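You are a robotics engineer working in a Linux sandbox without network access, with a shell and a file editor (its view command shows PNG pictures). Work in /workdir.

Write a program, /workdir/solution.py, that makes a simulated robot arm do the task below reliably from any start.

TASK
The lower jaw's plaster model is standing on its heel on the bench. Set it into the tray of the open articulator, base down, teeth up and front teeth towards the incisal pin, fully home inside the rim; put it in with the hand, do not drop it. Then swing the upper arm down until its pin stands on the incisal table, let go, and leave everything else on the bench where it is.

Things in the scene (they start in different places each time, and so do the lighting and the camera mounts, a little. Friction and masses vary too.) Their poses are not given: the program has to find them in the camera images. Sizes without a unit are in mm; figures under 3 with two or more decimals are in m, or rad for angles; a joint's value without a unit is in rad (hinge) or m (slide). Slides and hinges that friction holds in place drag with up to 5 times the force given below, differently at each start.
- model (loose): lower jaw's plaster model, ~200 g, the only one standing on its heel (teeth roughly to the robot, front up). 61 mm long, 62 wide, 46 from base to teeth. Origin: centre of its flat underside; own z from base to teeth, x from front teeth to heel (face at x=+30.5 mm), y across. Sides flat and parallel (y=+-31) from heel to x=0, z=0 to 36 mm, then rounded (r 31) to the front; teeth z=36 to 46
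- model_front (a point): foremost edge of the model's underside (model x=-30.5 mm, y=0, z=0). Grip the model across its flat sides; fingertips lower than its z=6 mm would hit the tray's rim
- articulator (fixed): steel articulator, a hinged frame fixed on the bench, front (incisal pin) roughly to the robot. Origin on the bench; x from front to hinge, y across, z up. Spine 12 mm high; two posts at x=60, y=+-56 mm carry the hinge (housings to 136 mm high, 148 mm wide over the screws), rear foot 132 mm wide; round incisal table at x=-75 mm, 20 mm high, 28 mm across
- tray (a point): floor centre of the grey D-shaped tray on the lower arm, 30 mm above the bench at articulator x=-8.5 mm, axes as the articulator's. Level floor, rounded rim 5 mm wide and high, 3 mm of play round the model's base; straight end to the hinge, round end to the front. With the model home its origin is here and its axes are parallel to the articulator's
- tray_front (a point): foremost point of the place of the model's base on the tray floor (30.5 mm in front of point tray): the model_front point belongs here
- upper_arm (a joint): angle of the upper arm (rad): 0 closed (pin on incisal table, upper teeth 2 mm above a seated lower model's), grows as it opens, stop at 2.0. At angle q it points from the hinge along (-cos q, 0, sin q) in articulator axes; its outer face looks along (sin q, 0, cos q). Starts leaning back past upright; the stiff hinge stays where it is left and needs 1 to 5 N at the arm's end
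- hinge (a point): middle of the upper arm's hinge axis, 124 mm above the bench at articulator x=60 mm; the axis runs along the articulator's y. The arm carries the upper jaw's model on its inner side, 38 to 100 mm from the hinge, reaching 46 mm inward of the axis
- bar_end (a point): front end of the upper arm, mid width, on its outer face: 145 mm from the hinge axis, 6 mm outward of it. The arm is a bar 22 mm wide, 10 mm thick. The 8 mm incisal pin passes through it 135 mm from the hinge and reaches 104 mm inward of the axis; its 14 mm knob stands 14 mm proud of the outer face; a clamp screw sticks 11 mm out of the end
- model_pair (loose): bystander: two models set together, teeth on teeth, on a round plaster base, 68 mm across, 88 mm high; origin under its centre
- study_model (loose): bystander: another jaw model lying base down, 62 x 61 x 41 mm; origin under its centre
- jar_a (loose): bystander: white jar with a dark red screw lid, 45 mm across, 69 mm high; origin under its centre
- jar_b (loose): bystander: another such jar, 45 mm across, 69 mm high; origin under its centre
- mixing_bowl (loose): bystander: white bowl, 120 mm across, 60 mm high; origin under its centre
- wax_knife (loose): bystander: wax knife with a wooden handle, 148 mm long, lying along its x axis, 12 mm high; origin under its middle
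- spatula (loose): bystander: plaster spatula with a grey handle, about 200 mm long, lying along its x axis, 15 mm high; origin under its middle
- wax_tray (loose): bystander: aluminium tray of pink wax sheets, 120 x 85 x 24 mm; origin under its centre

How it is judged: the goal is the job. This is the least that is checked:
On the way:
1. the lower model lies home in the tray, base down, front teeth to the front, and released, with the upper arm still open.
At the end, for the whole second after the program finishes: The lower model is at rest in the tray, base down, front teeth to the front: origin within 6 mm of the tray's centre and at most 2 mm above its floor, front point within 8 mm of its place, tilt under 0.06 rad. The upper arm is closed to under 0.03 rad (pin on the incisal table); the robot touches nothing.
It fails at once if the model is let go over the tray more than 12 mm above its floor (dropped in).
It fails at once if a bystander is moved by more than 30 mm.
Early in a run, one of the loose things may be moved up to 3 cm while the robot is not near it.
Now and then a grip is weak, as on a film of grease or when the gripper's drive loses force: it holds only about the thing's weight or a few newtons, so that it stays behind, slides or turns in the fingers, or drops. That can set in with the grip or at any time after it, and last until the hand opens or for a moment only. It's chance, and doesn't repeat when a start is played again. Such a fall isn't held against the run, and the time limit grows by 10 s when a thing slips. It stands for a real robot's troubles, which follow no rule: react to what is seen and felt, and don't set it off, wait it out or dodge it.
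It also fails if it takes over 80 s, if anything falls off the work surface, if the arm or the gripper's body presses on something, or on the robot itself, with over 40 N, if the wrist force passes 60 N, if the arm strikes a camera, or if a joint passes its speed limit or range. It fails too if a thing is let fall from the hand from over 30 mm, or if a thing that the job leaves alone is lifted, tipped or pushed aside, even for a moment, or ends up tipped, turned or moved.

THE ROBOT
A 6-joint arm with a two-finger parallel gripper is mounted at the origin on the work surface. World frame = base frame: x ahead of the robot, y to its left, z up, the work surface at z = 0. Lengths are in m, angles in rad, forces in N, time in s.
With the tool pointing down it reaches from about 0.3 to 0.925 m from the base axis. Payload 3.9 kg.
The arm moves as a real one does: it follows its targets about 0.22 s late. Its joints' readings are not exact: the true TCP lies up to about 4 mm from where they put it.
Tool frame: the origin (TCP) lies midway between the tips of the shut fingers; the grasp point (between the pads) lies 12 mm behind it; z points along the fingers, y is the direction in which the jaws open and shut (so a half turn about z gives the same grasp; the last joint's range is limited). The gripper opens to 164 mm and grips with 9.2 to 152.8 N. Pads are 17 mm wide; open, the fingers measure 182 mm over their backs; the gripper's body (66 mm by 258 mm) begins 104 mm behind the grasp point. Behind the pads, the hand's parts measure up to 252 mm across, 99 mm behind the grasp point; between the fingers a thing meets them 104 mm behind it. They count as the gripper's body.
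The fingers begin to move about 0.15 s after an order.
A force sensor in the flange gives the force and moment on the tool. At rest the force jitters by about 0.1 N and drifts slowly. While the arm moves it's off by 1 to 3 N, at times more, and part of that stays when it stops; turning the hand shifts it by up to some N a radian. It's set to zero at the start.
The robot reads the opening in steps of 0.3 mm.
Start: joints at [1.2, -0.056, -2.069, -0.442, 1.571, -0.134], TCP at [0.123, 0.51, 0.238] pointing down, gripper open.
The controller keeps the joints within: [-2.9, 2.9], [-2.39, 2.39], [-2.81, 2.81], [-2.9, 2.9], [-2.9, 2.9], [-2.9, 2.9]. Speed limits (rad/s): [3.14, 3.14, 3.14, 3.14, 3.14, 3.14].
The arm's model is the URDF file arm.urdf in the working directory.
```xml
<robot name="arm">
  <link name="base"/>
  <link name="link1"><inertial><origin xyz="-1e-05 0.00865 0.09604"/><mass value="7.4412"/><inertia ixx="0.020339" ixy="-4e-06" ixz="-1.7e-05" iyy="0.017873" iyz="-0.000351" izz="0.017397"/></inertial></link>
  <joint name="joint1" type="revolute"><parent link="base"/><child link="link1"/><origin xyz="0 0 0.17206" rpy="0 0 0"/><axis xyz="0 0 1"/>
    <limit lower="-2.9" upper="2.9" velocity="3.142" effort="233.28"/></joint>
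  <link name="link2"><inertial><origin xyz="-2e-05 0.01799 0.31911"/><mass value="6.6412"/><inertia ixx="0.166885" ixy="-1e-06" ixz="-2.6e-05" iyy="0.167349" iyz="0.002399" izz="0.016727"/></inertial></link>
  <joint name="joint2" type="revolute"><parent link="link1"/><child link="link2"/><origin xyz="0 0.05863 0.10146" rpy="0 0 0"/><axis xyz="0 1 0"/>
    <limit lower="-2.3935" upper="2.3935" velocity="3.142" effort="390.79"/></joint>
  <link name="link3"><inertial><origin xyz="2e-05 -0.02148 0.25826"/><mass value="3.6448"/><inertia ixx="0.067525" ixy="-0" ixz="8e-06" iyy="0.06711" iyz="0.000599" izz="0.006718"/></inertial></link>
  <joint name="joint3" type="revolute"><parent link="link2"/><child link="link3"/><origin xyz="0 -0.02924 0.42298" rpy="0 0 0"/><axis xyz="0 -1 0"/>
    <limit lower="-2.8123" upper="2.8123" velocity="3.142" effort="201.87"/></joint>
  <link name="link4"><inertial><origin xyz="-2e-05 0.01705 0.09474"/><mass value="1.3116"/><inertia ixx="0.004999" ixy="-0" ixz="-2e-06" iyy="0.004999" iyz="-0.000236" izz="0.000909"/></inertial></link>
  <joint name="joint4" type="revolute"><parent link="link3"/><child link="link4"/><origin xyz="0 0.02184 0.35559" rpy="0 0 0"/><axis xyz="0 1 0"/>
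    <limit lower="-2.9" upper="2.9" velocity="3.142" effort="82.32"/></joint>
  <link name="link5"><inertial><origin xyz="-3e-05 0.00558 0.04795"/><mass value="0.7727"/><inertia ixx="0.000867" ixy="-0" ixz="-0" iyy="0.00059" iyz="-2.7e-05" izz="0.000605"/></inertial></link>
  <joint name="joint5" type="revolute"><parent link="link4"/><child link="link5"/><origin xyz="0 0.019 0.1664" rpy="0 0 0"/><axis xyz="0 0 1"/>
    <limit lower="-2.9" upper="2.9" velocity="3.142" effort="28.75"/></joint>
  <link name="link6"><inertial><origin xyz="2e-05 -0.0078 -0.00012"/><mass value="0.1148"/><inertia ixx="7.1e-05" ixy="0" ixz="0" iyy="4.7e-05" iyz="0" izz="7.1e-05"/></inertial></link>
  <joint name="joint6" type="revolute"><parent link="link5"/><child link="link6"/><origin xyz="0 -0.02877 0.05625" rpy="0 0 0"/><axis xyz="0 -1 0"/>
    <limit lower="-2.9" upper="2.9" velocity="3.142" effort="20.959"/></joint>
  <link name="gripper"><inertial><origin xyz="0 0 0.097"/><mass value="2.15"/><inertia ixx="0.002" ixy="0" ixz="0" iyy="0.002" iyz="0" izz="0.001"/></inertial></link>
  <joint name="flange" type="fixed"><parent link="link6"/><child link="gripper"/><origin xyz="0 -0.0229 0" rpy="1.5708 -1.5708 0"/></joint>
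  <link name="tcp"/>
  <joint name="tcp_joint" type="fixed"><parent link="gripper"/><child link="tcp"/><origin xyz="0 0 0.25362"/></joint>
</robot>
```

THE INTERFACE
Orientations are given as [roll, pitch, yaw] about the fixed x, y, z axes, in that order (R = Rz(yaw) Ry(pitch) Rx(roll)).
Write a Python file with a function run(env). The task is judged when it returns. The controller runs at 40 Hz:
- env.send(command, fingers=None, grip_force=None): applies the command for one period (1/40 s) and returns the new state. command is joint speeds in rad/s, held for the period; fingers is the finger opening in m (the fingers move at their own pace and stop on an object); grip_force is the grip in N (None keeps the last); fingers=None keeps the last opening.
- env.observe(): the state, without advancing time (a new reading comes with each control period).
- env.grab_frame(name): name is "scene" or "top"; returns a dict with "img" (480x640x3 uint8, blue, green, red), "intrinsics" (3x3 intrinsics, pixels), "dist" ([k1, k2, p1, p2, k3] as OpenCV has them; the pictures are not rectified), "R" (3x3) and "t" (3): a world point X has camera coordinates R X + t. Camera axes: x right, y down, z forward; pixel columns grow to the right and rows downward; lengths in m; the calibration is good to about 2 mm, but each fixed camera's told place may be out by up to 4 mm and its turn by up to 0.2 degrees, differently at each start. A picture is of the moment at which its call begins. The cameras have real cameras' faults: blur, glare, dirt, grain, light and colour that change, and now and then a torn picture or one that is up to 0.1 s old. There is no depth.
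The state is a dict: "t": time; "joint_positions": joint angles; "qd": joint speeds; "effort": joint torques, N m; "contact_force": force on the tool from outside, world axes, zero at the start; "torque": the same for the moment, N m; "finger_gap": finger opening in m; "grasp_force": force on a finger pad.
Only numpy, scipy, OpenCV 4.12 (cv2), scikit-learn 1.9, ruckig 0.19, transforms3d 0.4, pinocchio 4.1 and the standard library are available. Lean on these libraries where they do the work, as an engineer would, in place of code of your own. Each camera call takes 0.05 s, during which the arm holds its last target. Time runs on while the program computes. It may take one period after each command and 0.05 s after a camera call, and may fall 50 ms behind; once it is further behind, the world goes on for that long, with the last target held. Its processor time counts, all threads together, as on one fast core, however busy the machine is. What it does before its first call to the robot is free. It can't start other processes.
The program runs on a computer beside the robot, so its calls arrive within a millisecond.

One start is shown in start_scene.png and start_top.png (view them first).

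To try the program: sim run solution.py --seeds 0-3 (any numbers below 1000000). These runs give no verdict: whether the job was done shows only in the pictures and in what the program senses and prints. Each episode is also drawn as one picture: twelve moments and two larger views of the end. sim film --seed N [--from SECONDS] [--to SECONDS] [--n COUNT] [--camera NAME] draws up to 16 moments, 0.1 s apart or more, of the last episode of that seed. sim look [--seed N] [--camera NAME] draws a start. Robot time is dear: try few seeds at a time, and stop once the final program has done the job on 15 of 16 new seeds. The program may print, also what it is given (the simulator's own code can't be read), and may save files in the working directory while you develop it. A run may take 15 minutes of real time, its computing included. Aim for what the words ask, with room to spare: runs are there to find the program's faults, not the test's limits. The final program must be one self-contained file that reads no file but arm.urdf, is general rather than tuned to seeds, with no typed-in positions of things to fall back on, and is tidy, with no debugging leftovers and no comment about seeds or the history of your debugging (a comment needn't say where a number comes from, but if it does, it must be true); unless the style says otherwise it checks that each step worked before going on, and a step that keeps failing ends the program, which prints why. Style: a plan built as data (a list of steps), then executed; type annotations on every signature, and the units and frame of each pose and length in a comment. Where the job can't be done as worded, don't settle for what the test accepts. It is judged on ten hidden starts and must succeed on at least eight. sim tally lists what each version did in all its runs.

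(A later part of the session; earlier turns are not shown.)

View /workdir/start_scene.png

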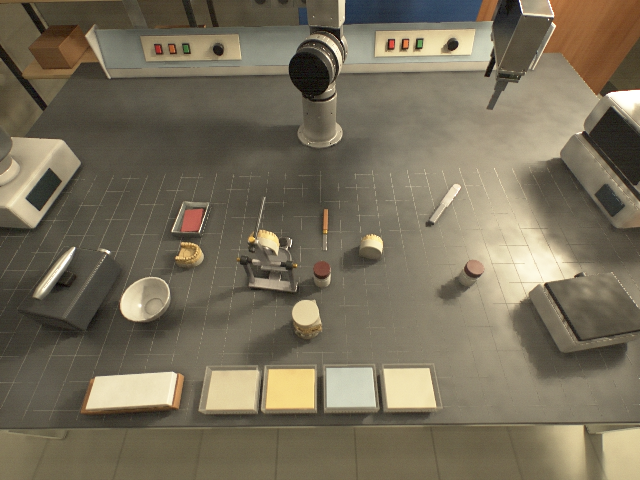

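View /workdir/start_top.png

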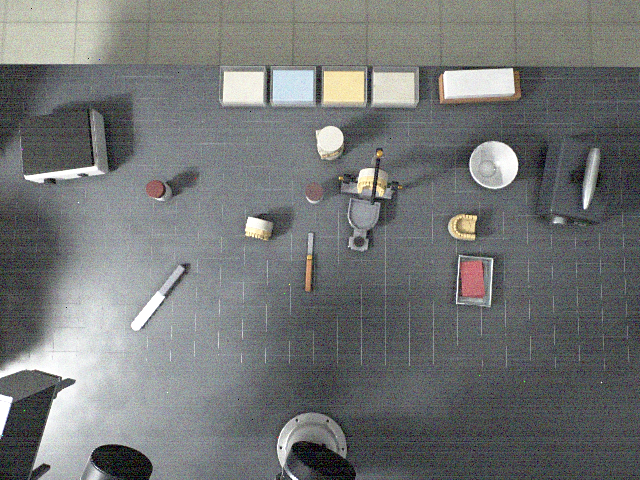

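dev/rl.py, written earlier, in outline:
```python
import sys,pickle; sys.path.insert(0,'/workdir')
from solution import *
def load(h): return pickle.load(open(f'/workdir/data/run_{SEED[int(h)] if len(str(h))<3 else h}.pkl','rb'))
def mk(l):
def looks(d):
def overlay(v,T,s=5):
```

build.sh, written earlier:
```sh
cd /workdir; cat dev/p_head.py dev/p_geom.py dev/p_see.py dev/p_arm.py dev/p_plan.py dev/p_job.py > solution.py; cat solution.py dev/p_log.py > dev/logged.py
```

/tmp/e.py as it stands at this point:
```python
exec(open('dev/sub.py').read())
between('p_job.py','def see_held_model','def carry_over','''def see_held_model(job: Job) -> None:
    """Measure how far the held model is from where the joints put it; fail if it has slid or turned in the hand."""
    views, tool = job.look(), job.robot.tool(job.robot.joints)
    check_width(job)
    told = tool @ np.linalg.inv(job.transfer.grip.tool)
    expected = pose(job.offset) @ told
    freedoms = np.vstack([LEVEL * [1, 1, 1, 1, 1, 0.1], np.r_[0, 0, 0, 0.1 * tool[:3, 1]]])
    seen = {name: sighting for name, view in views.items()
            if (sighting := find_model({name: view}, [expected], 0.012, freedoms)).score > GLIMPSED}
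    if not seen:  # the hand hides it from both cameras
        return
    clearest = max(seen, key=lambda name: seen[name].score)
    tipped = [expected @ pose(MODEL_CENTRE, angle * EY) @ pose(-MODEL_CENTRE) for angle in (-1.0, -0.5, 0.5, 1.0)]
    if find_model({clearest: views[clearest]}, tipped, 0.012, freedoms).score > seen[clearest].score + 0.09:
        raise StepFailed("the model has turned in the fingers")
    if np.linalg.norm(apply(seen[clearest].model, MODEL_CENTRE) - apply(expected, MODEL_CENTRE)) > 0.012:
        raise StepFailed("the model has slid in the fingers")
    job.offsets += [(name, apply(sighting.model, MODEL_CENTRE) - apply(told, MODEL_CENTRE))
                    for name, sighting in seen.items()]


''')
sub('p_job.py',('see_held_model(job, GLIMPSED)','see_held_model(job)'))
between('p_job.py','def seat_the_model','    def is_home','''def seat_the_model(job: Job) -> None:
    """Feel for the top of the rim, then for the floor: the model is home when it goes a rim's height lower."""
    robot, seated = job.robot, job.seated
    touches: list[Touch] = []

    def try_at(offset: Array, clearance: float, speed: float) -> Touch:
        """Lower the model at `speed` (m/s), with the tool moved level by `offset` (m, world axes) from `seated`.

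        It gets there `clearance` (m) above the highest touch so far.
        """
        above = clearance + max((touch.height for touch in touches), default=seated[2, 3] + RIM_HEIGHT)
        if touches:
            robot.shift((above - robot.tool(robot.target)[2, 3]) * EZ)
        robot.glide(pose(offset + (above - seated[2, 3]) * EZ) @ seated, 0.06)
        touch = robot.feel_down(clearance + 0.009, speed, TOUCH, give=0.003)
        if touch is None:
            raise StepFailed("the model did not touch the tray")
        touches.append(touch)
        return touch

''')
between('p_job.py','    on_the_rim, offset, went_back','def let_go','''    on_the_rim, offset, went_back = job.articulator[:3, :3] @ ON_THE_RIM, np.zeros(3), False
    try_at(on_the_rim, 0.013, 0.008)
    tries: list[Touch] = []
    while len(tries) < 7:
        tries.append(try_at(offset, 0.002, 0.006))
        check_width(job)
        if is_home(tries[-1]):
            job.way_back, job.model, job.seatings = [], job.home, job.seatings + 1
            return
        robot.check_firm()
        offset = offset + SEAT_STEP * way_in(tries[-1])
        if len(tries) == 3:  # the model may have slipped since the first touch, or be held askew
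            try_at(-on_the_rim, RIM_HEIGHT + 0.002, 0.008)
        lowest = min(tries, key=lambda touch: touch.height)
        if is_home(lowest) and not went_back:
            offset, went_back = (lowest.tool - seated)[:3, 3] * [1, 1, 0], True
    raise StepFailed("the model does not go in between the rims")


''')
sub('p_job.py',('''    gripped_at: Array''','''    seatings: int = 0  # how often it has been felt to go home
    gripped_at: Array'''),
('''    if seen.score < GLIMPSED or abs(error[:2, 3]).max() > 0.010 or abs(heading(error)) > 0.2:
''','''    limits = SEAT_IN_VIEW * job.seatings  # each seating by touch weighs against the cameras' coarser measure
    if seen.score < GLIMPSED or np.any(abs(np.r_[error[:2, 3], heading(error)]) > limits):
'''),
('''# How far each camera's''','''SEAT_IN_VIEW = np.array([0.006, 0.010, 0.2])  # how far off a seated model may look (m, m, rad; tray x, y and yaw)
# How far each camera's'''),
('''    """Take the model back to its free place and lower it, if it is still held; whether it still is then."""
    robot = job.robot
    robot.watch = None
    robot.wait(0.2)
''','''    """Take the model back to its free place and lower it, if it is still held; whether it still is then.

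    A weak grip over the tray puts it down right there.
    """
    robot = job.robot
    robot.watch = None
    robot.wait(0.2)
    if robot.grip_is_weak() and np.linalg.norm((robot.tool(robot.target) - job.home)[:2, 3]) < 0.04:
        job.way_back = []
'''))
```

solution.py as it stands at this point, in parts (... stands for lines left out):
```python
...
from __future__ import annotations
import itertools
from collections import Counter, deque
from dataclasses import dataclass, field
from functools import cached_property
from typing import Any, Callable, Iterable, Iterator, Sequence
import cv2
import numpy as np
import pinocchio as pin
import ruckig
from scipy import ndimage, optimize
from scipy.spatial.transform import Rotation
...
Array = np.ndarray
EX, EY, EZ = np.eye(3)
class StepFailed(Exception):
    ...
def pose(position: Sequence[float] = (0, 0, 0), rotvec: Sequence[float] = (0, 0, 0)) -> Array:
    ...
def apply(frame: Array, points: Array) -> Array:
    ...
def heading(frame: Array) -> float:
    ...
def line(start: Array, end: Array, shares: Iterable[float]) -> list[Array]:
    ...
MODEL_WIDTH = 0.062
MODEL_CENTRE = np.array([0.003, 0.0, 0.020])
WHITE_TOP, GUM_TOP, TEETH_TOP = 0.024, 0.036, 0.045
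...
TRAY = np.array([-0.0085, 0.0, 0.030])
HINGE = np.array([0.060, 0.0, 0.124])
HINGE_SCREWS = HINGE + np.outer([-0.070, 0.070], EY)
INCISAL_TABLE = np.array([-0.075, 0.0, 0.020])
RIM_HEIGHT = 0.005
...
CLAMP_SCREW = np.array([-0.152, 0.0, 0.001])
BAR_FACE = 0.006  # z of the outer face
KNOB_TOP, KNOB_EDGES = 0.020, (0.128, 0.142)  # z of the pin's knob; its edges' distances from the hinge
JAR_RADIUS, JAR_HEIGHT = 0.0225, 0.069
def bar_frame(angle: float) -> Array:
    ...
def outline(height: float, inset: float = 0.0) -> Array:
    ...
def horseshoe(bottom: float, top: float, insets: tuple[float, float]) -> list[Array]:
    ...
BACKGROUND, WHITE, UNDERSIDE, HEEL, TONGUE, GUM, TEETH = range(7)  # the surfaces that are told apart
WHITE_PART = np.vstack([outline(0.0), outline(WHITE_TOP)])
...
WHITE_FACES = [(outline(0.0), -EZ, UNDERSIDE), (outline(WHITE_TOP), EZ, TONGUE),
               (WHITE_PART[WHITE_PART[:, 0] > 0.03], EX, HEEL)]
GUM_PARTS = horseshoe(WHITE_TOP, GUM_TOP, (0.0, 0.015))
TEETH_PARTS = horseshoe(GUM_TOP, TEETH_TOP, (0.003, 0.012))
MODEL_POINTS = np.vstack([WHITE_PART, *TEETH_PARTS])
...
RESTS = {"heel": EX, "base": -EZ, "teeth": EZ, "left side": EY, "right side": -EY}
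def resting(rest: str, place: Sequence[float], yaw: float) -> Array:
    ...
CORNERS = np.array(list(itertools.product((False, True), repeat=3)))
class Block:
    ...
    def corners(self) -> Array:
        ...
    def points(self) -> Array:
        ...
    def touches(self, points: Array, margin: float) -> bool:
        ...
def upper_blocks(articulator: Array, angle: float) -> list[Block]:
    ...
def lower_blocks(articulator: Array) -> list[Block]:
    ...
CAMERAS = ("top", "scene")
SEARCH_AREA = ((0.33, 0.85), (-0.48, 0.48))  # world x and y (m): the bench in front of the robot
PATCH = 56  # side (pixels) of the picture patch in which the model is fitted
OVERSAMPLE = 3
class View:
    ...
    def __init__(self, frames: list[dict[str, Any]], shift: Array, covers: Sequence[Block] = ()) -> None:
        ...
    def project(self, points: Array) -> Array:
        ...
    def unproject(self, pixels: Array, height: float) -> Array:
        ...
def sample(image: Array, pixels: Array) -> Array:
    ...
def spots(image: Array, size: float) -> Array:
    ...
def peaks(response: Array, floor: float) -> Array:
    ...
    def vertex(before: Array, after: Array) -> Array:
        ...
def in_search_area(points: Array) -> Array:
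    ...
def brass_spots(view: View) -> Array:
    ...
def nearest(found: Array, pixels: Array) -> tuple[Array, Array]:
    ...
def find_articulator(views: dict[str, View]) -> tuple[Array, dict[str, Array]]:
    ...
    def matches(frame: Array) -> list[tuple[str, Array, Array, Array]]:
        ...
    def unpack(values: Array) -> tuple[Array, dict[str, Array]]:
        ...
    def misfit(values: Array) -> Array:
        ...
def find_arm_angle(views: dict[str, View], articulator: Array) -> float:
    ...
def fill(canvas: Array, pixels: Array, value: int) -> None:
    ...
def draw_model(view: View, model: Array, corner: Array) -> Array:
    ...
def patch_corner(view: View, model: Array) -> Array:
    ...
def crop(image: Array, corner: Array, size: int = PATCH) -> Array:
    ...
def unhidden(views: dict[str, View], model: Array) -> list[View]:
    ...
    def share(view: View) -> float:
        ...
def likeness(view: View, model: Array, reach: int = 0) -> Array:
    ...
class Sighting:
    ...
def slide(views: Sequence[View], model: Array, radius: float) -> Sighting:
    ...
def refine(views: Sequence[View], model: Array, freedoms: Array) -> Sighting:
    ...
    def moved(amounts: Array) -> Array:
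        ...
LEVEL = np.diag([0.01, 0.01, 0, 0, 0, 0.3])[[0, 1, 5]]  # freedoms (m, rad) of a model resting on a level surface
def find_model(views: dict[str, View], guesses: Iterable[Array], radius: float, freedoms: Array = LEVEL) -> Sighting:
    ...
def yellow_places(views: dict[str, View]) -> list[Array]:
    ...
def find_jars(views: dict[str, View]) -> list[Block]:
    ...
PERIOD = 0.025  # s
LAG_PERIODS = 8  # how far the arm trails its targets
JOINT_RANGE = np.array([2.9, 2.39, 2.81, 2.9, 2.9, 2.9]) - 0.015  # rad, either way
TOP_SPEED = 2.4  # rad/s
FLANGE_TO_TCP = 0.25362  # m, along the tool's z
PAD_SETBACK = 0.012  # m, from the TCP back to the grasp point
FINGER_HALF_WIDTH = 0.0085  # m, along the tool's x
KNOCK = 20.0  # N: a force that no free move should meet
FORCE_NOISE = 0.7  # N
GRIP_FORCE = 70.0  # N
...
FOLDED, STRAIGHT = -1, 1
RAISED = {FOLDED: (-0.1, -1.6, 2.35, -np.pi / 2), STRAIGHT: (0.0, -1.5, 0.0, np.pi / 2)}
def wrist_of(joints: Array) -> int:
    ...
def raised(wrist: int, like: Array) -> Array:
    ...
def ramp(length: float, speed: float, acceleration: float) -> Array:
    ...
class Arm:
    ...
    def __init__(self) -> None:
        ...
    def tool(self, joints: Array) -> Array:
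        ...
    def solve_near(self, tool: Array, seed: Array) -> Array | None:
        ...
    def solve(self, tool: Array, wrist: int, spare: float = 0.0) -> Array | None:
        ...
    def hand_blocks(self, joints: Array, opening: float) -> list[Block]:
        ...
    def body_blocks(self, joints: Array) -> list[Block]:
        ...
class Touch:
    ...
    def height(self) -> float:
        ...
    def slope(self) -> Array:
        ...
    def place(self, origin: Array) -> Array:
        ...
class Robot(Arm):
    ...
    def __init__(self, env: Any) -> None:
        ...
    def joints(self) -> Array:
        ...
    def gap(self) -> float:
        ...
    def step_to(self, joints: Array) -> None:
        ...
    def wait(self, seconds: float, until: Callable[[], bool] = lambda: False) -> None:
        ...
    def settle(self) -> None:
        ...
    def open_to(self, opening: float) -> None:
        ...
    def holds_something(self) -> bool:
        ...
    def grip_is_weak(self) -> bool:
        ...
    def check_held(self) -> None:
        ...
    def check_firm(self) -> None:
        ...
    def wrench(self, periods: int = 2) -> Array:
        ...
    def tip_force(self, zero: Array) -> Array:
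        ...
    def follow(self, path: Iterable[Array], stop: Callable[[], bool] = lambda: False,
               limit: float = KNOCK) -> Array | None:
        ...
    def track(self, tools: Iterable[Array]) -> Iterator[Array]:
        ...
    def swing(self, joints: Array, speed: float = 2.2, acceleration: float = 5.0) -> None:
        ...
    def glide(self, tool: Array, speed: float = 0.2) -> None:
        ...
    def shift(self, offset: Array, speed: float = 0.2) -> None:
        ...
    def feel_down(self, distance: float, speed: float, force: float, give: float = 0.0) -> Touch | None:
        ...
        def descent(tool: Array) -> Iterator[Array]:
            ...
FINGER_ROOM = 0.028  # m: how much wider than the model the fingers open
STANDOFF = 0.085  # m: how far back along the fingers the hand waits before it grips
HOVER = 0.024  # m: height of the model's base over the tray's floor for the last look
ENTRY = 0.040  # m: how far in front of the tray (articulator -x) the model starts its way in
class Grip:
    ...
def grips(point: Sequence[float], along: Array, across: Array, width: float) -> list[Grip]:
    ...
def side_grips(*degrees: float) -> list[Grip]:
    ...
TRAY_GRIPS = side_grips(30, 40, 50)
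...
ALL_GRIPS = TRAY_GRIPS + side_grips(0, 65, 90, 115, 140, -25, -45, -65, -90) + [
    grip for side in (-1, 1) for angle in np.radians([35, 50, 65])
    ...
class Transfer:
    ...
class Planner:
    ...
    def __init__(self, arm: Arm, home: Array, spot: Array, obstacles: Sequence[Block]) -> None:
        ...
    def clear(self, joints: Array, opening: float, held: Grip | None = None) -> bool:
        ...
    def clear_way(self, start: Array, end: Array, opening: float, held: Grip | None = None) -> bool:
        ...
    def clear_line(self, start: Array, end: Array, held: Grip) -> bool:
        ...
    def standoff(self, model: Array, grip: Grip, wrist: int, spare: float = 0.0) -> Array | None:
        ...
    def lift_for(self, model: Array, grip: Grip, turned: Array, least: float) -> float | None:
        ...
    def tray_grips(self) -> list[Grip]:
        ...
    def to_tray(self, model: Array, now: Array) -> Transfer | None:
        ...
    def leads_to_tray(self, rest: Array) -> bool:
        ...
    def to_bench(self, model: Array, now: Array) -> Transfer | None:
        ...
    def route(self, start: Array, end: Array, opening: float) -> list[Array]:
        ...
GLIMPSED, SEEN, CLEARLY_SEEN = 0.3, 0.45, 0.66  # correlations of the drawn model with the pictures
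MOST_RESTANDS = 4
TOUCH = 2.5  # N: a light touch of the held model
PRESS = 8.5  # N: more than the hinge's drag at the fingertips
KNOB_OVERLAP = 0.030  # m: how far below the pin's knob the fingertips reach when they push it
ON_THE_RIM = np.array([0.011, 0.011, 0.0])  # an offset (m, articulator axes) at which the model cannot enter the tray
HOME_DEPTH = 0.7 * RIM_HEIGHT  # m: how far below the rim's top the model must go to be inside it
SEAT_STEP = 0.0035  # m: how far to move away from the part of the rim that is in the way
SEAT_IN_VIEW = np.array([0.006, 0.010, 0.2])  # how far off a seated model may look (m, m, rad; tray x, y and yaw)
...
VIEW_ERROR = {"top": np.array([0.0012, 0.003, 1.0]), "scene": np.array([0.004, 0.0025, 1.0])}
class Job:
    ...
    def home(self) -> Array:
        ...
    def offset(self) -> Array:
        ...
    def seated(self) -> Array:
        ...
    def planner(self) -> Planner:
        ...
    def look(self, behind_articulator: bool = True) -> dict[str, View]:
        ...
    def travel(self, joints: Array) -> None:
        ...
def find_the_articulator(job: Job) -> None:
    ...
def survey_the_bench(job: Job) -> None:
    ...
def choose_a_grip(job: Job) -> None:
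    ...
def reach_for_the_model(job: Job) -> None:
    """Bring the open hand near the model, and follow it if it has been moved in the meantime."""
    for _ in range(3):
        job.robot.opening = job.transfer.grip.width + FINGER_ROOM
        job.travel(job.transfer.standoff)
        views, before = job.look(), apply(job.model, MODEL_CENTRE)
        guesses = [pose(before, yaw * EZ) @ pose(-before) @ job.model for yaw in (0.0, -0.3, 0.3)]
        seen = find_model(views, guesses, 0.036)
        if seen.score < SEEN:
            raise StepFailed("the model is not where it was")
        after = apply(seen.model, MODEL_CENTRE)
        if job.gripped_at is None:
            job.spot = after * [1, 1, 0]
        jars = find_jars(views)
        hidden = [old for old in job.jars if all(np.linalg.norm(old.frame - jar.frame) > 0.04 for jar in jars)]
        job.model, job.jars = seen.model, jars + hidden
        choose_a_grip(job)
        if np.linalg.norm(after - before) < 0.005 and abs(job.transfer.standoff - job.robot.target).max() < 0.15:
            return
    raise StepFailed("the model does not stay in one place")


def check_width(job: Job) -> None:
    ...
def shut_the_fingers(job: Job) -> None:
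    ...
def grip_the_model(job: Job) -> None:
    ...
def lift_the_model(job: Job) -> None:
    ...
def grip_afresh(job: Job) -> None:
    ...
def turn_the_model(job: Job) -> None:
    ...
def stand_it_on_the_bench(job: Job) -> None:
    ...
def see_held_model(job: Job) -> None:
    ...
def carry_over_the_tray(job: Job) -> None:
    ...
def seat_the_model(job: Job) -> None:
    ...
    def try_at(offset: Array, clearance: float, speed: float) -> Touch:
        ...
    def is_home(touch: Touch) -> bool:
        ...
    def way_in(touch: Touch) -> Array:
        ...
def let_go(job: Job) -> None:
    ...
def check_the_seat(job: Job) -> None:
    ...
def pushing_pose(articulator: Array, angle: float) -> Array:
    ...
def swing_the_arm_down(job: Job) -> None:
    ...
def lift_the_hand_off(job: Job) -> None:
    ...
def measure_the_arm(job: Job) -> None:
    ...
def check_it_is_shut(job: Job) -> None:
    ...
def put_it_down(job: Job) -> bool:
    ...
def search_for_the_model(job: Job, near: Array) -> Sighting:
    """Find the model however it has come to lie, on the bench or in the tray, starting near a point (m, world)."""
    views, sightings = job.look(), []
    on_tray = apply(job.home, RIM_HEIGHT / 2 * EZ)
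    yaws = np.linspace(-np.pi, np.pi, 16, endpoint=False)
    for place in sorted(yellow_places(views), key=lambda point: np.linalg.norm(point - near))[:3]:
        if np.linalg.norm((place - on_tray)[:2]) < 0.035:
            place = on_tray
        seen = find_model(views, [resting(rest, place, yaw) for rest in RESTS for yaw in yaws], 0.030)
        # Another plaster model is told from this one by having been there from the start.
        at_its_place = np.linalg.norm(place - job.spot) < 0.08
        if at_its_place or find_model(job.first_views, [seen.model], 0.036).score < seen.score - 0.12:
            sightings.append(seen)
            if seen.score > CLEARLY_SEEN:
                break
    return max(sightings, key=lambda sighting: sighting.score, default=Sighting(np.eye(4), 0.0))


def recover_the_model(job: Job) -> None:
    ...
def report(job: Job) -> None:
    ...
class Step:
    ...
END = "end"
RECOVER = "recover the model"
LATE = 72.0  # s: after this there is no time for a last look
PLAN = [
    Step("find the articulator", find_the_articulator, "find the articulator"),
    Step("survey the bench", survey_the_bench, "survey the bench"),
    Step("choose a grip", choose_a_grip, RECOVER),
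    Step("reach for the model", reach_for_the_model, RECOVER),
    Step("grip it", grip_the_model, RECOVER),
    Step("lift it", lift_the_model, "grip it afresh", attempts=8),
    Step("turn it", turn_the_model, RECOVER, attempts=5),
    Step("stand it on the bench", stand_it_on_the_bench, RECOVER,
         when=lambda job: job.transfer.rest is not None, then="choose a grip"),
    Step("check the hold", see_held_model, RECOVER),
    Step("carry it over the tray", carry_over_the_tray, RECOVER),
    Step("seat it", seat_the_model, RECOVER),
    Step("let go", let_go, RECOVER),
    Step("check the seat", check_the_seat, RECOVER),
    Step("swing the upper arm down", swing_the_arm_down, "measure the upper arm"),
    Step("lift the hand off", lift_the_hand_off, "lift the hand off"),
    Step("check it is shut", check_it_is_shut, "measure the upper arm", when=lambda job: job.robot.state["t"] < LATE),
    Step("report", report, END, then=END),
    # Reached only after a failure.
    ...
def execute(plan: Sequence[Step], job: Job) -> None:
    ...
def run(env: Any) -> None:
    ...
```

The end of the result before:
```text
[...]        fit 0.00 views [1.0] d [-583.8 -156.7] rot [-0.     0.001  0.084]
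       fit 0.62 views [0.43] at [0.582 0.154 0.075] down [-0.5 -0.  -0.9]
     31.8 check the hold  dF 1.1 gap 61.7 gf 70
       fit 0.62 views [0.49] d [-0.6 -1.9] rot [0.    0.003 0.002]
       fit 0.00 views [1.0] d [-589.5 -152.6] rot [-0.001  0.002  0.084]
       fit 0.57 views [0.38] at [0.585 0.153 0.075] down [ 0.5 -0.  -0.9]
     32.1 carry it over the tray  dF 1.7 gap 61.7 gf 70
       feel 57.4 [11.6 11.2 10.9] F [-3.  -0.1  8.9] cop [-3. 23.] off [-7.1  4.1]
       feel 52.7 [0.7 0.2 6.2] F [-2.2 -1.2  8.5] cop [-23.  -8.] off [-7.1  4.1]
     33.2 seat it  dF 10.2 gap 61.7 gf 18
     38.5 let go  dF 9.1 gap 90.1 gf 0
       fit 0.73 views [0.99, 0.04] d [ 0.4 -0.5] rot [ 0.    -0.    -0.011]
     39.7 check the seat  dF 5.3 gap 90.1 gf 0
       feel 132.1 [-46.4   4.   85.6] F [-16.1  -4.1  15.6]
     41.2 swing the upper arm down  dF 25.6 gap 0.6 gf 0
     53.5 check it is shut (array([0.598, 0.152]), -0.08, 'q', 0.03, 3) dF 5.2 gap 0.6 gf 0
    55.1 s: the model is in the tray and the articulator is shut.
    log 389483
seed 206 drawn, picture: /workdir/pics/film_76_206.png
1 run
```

```bash
cd /workdir && cat > /tmp/e.py <<'EOF'
exec(open('dev/sub.py').read())
sub('p_job.py',('''    """Find the model however it has come to lie, on the bench or in the tray, starting near a point (m, world)."""''',
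'''    """Find the model, lying anyhow on the bench or base down on the tray, starting near a point (m, world)."""'''),
('''        if np.linalg.norm((place - on_tray)[:2]) < 0.035:
            place = on_tray
        seen = find_model(views, [resting(rest, place, yaw) for rest in RESTS for yaw in yaws], 0.030)
''','''        guesses = [resting(rest, place, yaw) for rest in RESTS for yaw in yaws]
        if np.linalg.norm((place - on_tray)[:2]) < 0.035:
            guesses = [resting("base", on_tray, heading(job.home) + yaw) for yaw in (0.0, -0.4, 0.4)]
        seen = find_model(views, guesses, 0.030)
'''))
EOF
python3 /tmp/e.py && sh dev/build.sh && awk 'length>120{print FNR": "length}' solution.py; OMP_NUM_THREADS=1 python3 - <<'EOF'
import sys;sys.path.insert(0,'dev')
from rl import *
for h in('53ca23','389483'):
    d=load(h);LL=list(looks(d));j=Job(None,articulator=d['A'],spot=d['spot'],first_views=LL[2][1])
    for l,V in LL:
        if 'recover' in l['tag']:
            j.look=lambda:V;s=search_for_the_model(j,j.home[:3,3]);E=np.linalg.inv(j.home)@s.model;print(h,round(s.score,2),(E[:3,3]*1e3).round(1),round(heading(E),2))
EOF
```

```text
53ca23 0.72 [1.2 6.7 2.5] -0.01
53ca23 0.66 [4.2 3.1 2.5] 0.37
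53ca23 0.73 [0.2 4.2 2.5] -0.03
389483 0.73 [ 0.1 -1.   2.5] -0.0
```

```bash
cd /workdir && cat > /tmp/e.py <<'EOF'
exec(open('dev/sub.py').read())
sub('p_job.py',('''[resting("base", on_tray, heading(job.home) + yaw) for yaw in (0.0, -0.4, 0.4)]''','''[on_tray]'''),
('''    on_tray = apply(job.home, RIM_HEIGHT / 2 * EZ)
''','''    on_tray = job.home @ pose(RIM_HEIGHT / 2 * EZ)
'''),('''np.linalg.norm((place - on_tray)[:2]) < 0.035''','''np.linalg.norm((place - on_tray[:3, 3])[:2]) < 0.035'''),
('''        guesses = [pose(before, yaw * EZ) @ pose(-before) @ job.model for yaw in (0.0, -0.3, 0.3)]
        seen = find_model(views, guesses, 0.036)
''','''        untouched = job.gripped_at is None  # only then may someone else have moved it
        yaws = (0.0, -0.3, 0.3) if untouched else (0.0,)
        seen = find_model(views, [pose(before, yaw * EZ) @ pose(-before) @ job.model for yaw in yaws], 0.036)
'''),('''        if job.gripped_at is None:
            job.spot''','''        if untouched:
            job.spot'''),("  # only then may someone else have moved it",""))
EOF
python3 /tmp/e.py && sh dev/build.sh && OMP_NUM_THREADS=1 python3 - <<'EOF'
import sys;sys.path.insert(0,'dev')
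from rl import *
for h in('53ca23','389483'):
    d=load(h);LL=list(looks(d));j=Job(None,articulator=d['A'],spot=d['spot'],first_views=LL[2][1])
    for l,V in LL:
        if 'recover' in l['tag']:
            j.look=lambda:V;s=search_for_the_model(j,j.home[:3,3]);E=np.linalg.inv(j.home)@s.model;print(h,round(s.score,2),(E[:3,3]*1e3).round(1),round(heading(E),2))
EOF
sim run solution.py --seeds 400-403
```

```text
53ca23 0.72 [1.1 6.4 2.5] 0.0
53ca23 0.79 [1.7 4.6 2.5] -0.06
53ca23 0.73 [0.1 4.1 2.5] -0.03
389483 0.73 [ 0.1 -1.   2.5] -0.01
seed 400: ran (53.49 s, 1.97 s of it while the program computed)
  peaks (forces smoothed over 0.04 s; joint_speed as a share of its limit): {'wrist_N': 26.76, 'joint_speed': 0.7}
  printed:
    13.0 s: 'turn it' failed: the grip has gone weak
    23.5 s: 'lift it' failed: the grip has gone weak
    51.9 s: the model is in the tray and the articulator is shut.
seed 401: ran (40.28 s, 1.18 s of it while the program computed)
  peaks (forces smoothed over 0.04 s; joint_speed as a share of its limit): {'wrist_N': 25.24, 'joint_speed': 0.7}
  printed:
    38.7 s: the model is in the tray and the articulator is shut.
seed 402: ran (40.29 s, 1.02 s of it while the program computed)
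  peaks (forces smoothed over 0.04 s; joint_speed as a share of its limit): {'wrist_N': 23.71, 'joint_speed': 0.7}
  printed:
    38.7 s: the model is in the tray and the articulator is shut.
seed 403: ran (40.43 s, 1.02 s of it while the program computed)
  peaks (forces smoothed over 0.04 s; joint_speed as a share of its limit): {'wrist_N': 27.0, 'joint_speed': 0.7}
  printed:
    38.8 s: the model is in the tray and the articulator is shut.
seed 400 drawn, picture: /workdir/pics/film_80_400.png
seed 401 drawn, picture: /workdir/pics/film_80_401.png
seed 402 drawn, picture: /workdir/pics/film_80_402.png
seed 403 drawn, picture: /workdir/pics/film_80_403.png
4 run
```

```bash
cd /workdir && sim run solution.py --seeds 404-409
```

```text
seed 404: ran (39.02 s, 0.89 s of it while the program computed)
  peaks (forces smoothed over 0.04 s; joint_speed as a share of its limit): {'wrist_N': 23.29, 'joint_speed': 0.7}
  printed:
    37.4 s: the model is in the tray and the articulator is shut.
seed 405: ran (39.92 s, 0.84 s of it while the program computed)
  peaks (forces smoothed over 0.04 s; joint_speed as a share of its limit): {'wrist_N': 26.16, 'joint_speed': 0.7}
  printed:
    38.3 s: the model is in the tray and the articulator is shut.
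seed 406: ran (41.27 s, 0.87 s of it while the program computed)
  peaks (forces smoothed over 0.04 s; joint_speed as a share of its limit): {'wrist_N': 27.04, 'joint_speed': 0.7}
  printed:
    10.9 s: 'lift it' failed: the grip has gone weak
    39.7 s: the model is in the tray and the articulator is shut.
seed 407: ran (39.92 s, 0.74 s of it while the program computed)
  peaks (forces smoothed over 0.04 s; joint_speed as a share of its limit): {'wrist_N': 24.15, 'joint_speed': 0.7}
  printed:
    38.3 s: the model is in the tray and the articulator is shut.
seed 408: ran (39.26 s, 0.83 s of it while the program computed)
  peaks (forces smoothed over 0.04 s; joint_speed as a share of its limit): {'wrist_N': 22.63, 'joint_speed': 0.7}
  printed:
    37.7 s: the model is in the tray and the articulator is shut.
seed 409: ran (41.04 s, 1.34 s of it while the program computed)
  peaks (forces smoothed over 0.04 s; joint_speed as a share of its limit): {'wrist_N': 24.45, 'joint_speed': 0.7}
  printed:
    39.4 s: the model is in the tray and the articulator is shut.
seed 404 drawn, picture: /workdir/pics/film_86_404.png
seed 405 drawn, picture: /workdir/pics/film_86_405.png
seed 406 drawn, picture: /workdir/pics/film_86_406.png
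seed 407 drawn, picture: /workdir/pics/film_86_407.png
seed 408 drawn, picture: /workdir/pics/film_86_408.png
seed 409 drawn, picture: /workdir/pics/film_86_409.png
6 run
```

```bash
cd /workdir && sim run solution.py --seeds 410-415; sim tally | tail -6; python3 - <<'EOF'
import cv2,glob,numpy as np
T=[]
for s in range(400,416):
    im=cv2.imread(sorted(glob.glob(f'pics/film_*_{s}.png'))[-1])
    t=cv2.resize(im[675+130:675+340,130:470],None,fx=1.3,fy=1.3,interpolation=cv2.INTER_CUBIC);cv2.putText(t,str(s),(4,18),0,.6,(0,255,255),2);T.append(t)
cv2.imwrite('/tmp/ends.png',np.vstack([np.hstack(T[i:i+4]) for i in range(0,16,4)]))
EOF
```

View /tmp/ends.png

```text
seed 410: ran (52.59 s, 1.74 s of it while the program computed)
  peaks (forces smoothed over 0.04 s; joint_speed as a share of its limit): {'wrist_N': 24.19, 'joint_speed': 0.7}
  printed:
    13.5 s: 'check the hold' failed: the model has slid in the fingers
    51.0 s: the model is in the tray and the articulator is shut.
seed 411: ran (39.28 s, 0.9 s of it while the program computed)
  peaks (forces smoothed over 0.04 s; joint_speed as a share of its limit): {'wrist_N': 22.74, 'joint_speed': 0.7}
  printed:
    37.7 s: the model is in the tray and the articulator is shut.
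seed 412: ran (39.94 s, 1.19 s of it while the program computed)
  peaks (forces smoothed over 0.04 s; joint_speed as a share of its limit): {'wrist_N': 22.97, 'joint_speed': 0.7}
  printed:
    38.3 s: the model is in the tray and the articulator is shut.
seed 413: ran (39.57 s, 1.42 s of it while the program computed)
  peaks (forces smoothed over 0.04 s; joint_speed as a share of its limit): {'wrist_N': 21.65, 'joint_speed': 0.7}
  printed:
    38.0 s: the model is in the tray and the articulator is shut.
seed 414: ran (40.23 s, 0.91 s of it while the program computed)
  peaks (forces smoothed over 0.04 s; joint_speed as a share of its limit): {'wrist_N': 27.55, 'joint_speed': 0.7}
  printed:
    38.6 s: the model is in the tray and the articulator is shut.
seed 415: ran (40.49 s, 0.77 s of it while the program computed)
  peaks (forces smoothed over 0.04 s; joint_speed as a share of its limit): {'wrist_N': 28.55, 'joint_speed': 0.7}
  printed:
    38.9 s: the model is in the tray and the articulator is shut.
seed 410 drawn, picture: /workdir/pics/film_92_410.png
seed 411 drawn, picture: /workdir/pics/film_92_411.png
seed 412 drawn, picture: /workdir/pics/film_92_412.png
seed 413 drawn, picture: /workdir/pics/film_92_413.png
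seed 414 drawn, picture: /workdir/pics/film_92_414.png
seed 415 drawn, picture: /workdir/pics/film_92_415.png
6 run
version 10, dev/capture.py: 30 runs, on seeds 100-129; peak wrist force 0 N, highest fall 0 mm, largest shift of a thing to be left alone 0 mm
version 11, dev/inj.py: 4 runs, on seeds 200-203; peak wrist force 25 N, highest fall 22 mm, largest shift of a thing to be left alone 0 mm
version 12, dev/logged.py: 4 runs, on seeds 300-303; peak wrist force 26 N, highest fall 0 mm, largest shift of a thing to be left alone 0 mm
version 13, dev/inj.py: 2 runs, on seeds 204-205; peak wrist force 29 N, highest fall 2 mm, largest shift of a thing to be left alone 0 mm
version 14, dev/inj.py: 2 runs, on seeds 205-206; peak wrist force 25 N, highest fall 0 mm, largest shift of a thing to be left alone 0 mm
version 15, solution.py as it stands: 16 runs, on seeds 400-415; peak wrist force 29 N, highest fall 1 mm, largest shift of a thing to be left alone 0 mm
```

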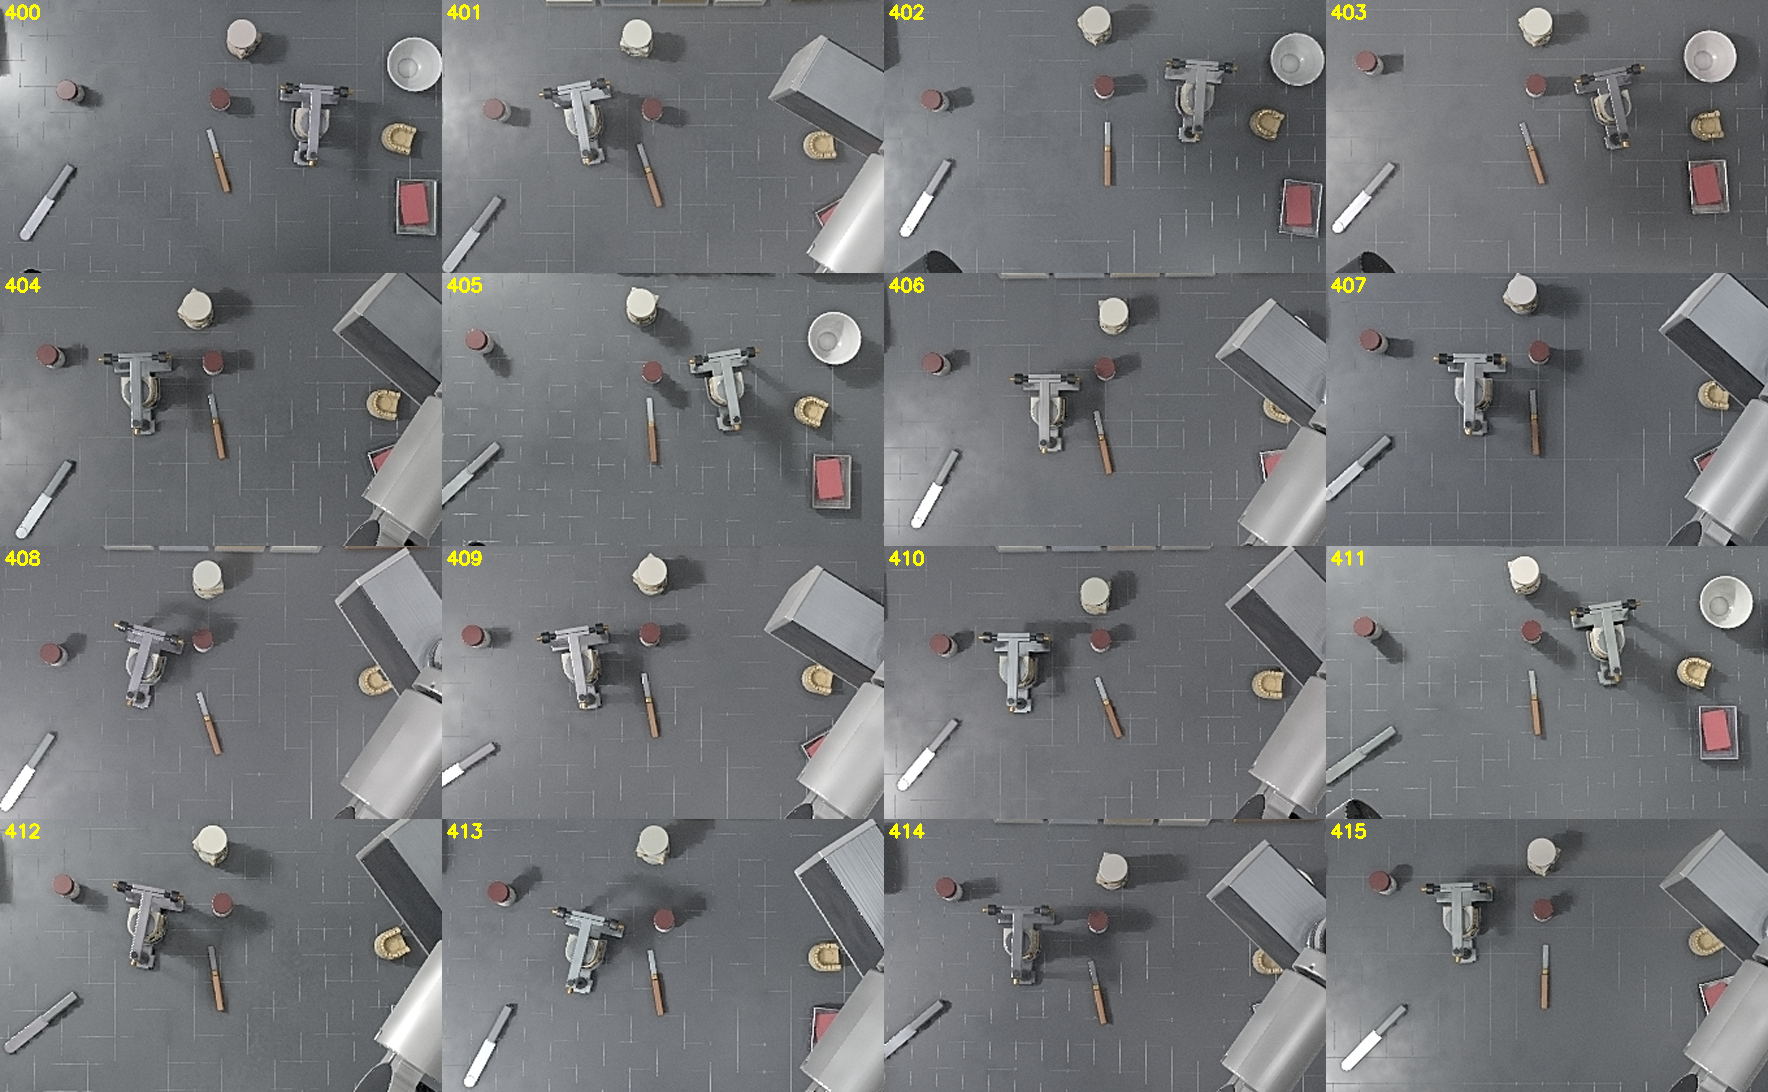

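```bash
cd /workdir && sim film --seed 410 --from 10.6 --to 13.6 --n 6 --camera scene; grep -n -i -E "seed[s ]*[0-9]|debug|todo|open\(|pickle|print\(" solution.py; wc -l solution.py; python3 - <<'EOF'
import ast,re
s=open('solution.py').read();t=ast.parse(s)
print([n.name for n in ast.walk(t) if isinstance(n,ast.FunctionDef) and (n.returns is None or any(a.annotation is None and a.arg!='self' for a in n.args.args))])
N={n.id for n in ast.walk(t) if isinstance(n,ast.Name) and isinstance(n.ctx,ast.Store)}|{n.name for n in ast.walk(t) if isinstance(n,(ast.FunctionDef,ast.ClassDef))}
print([x for x in N if len(re.findall(r'\b'+x+r'\b',s))<2])
EOF
ls -t pics | head -1
```

```text
picture: /workdir/pics/part_2_410.png
1323:    print(f"{job.robot.state['t']:.1f} s: the model is in the tray and the articulator is shut.")
1383:            print(f"{job.robot.state['t']:.1f} s: '{step.name}' failed: {reason}")
1385:                print(f"Giving up: '{step.name}' has failed {step.attempts} times.")
1394 solution.py
[]
['run']
part_2_410.png
```

View /workdir/pics/part_2_410.png

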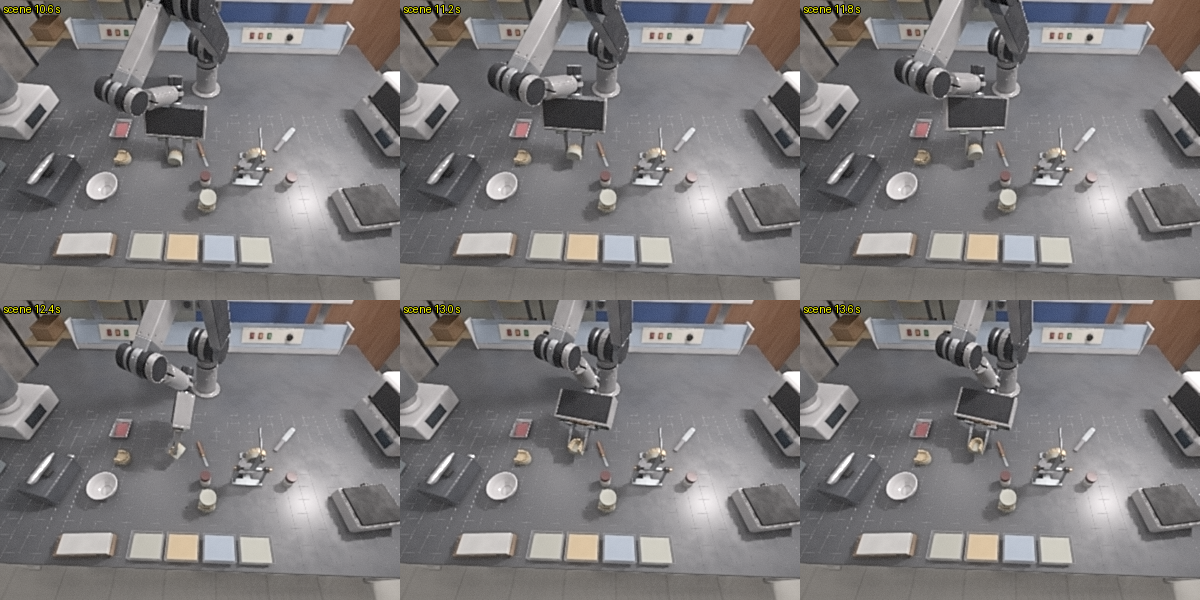

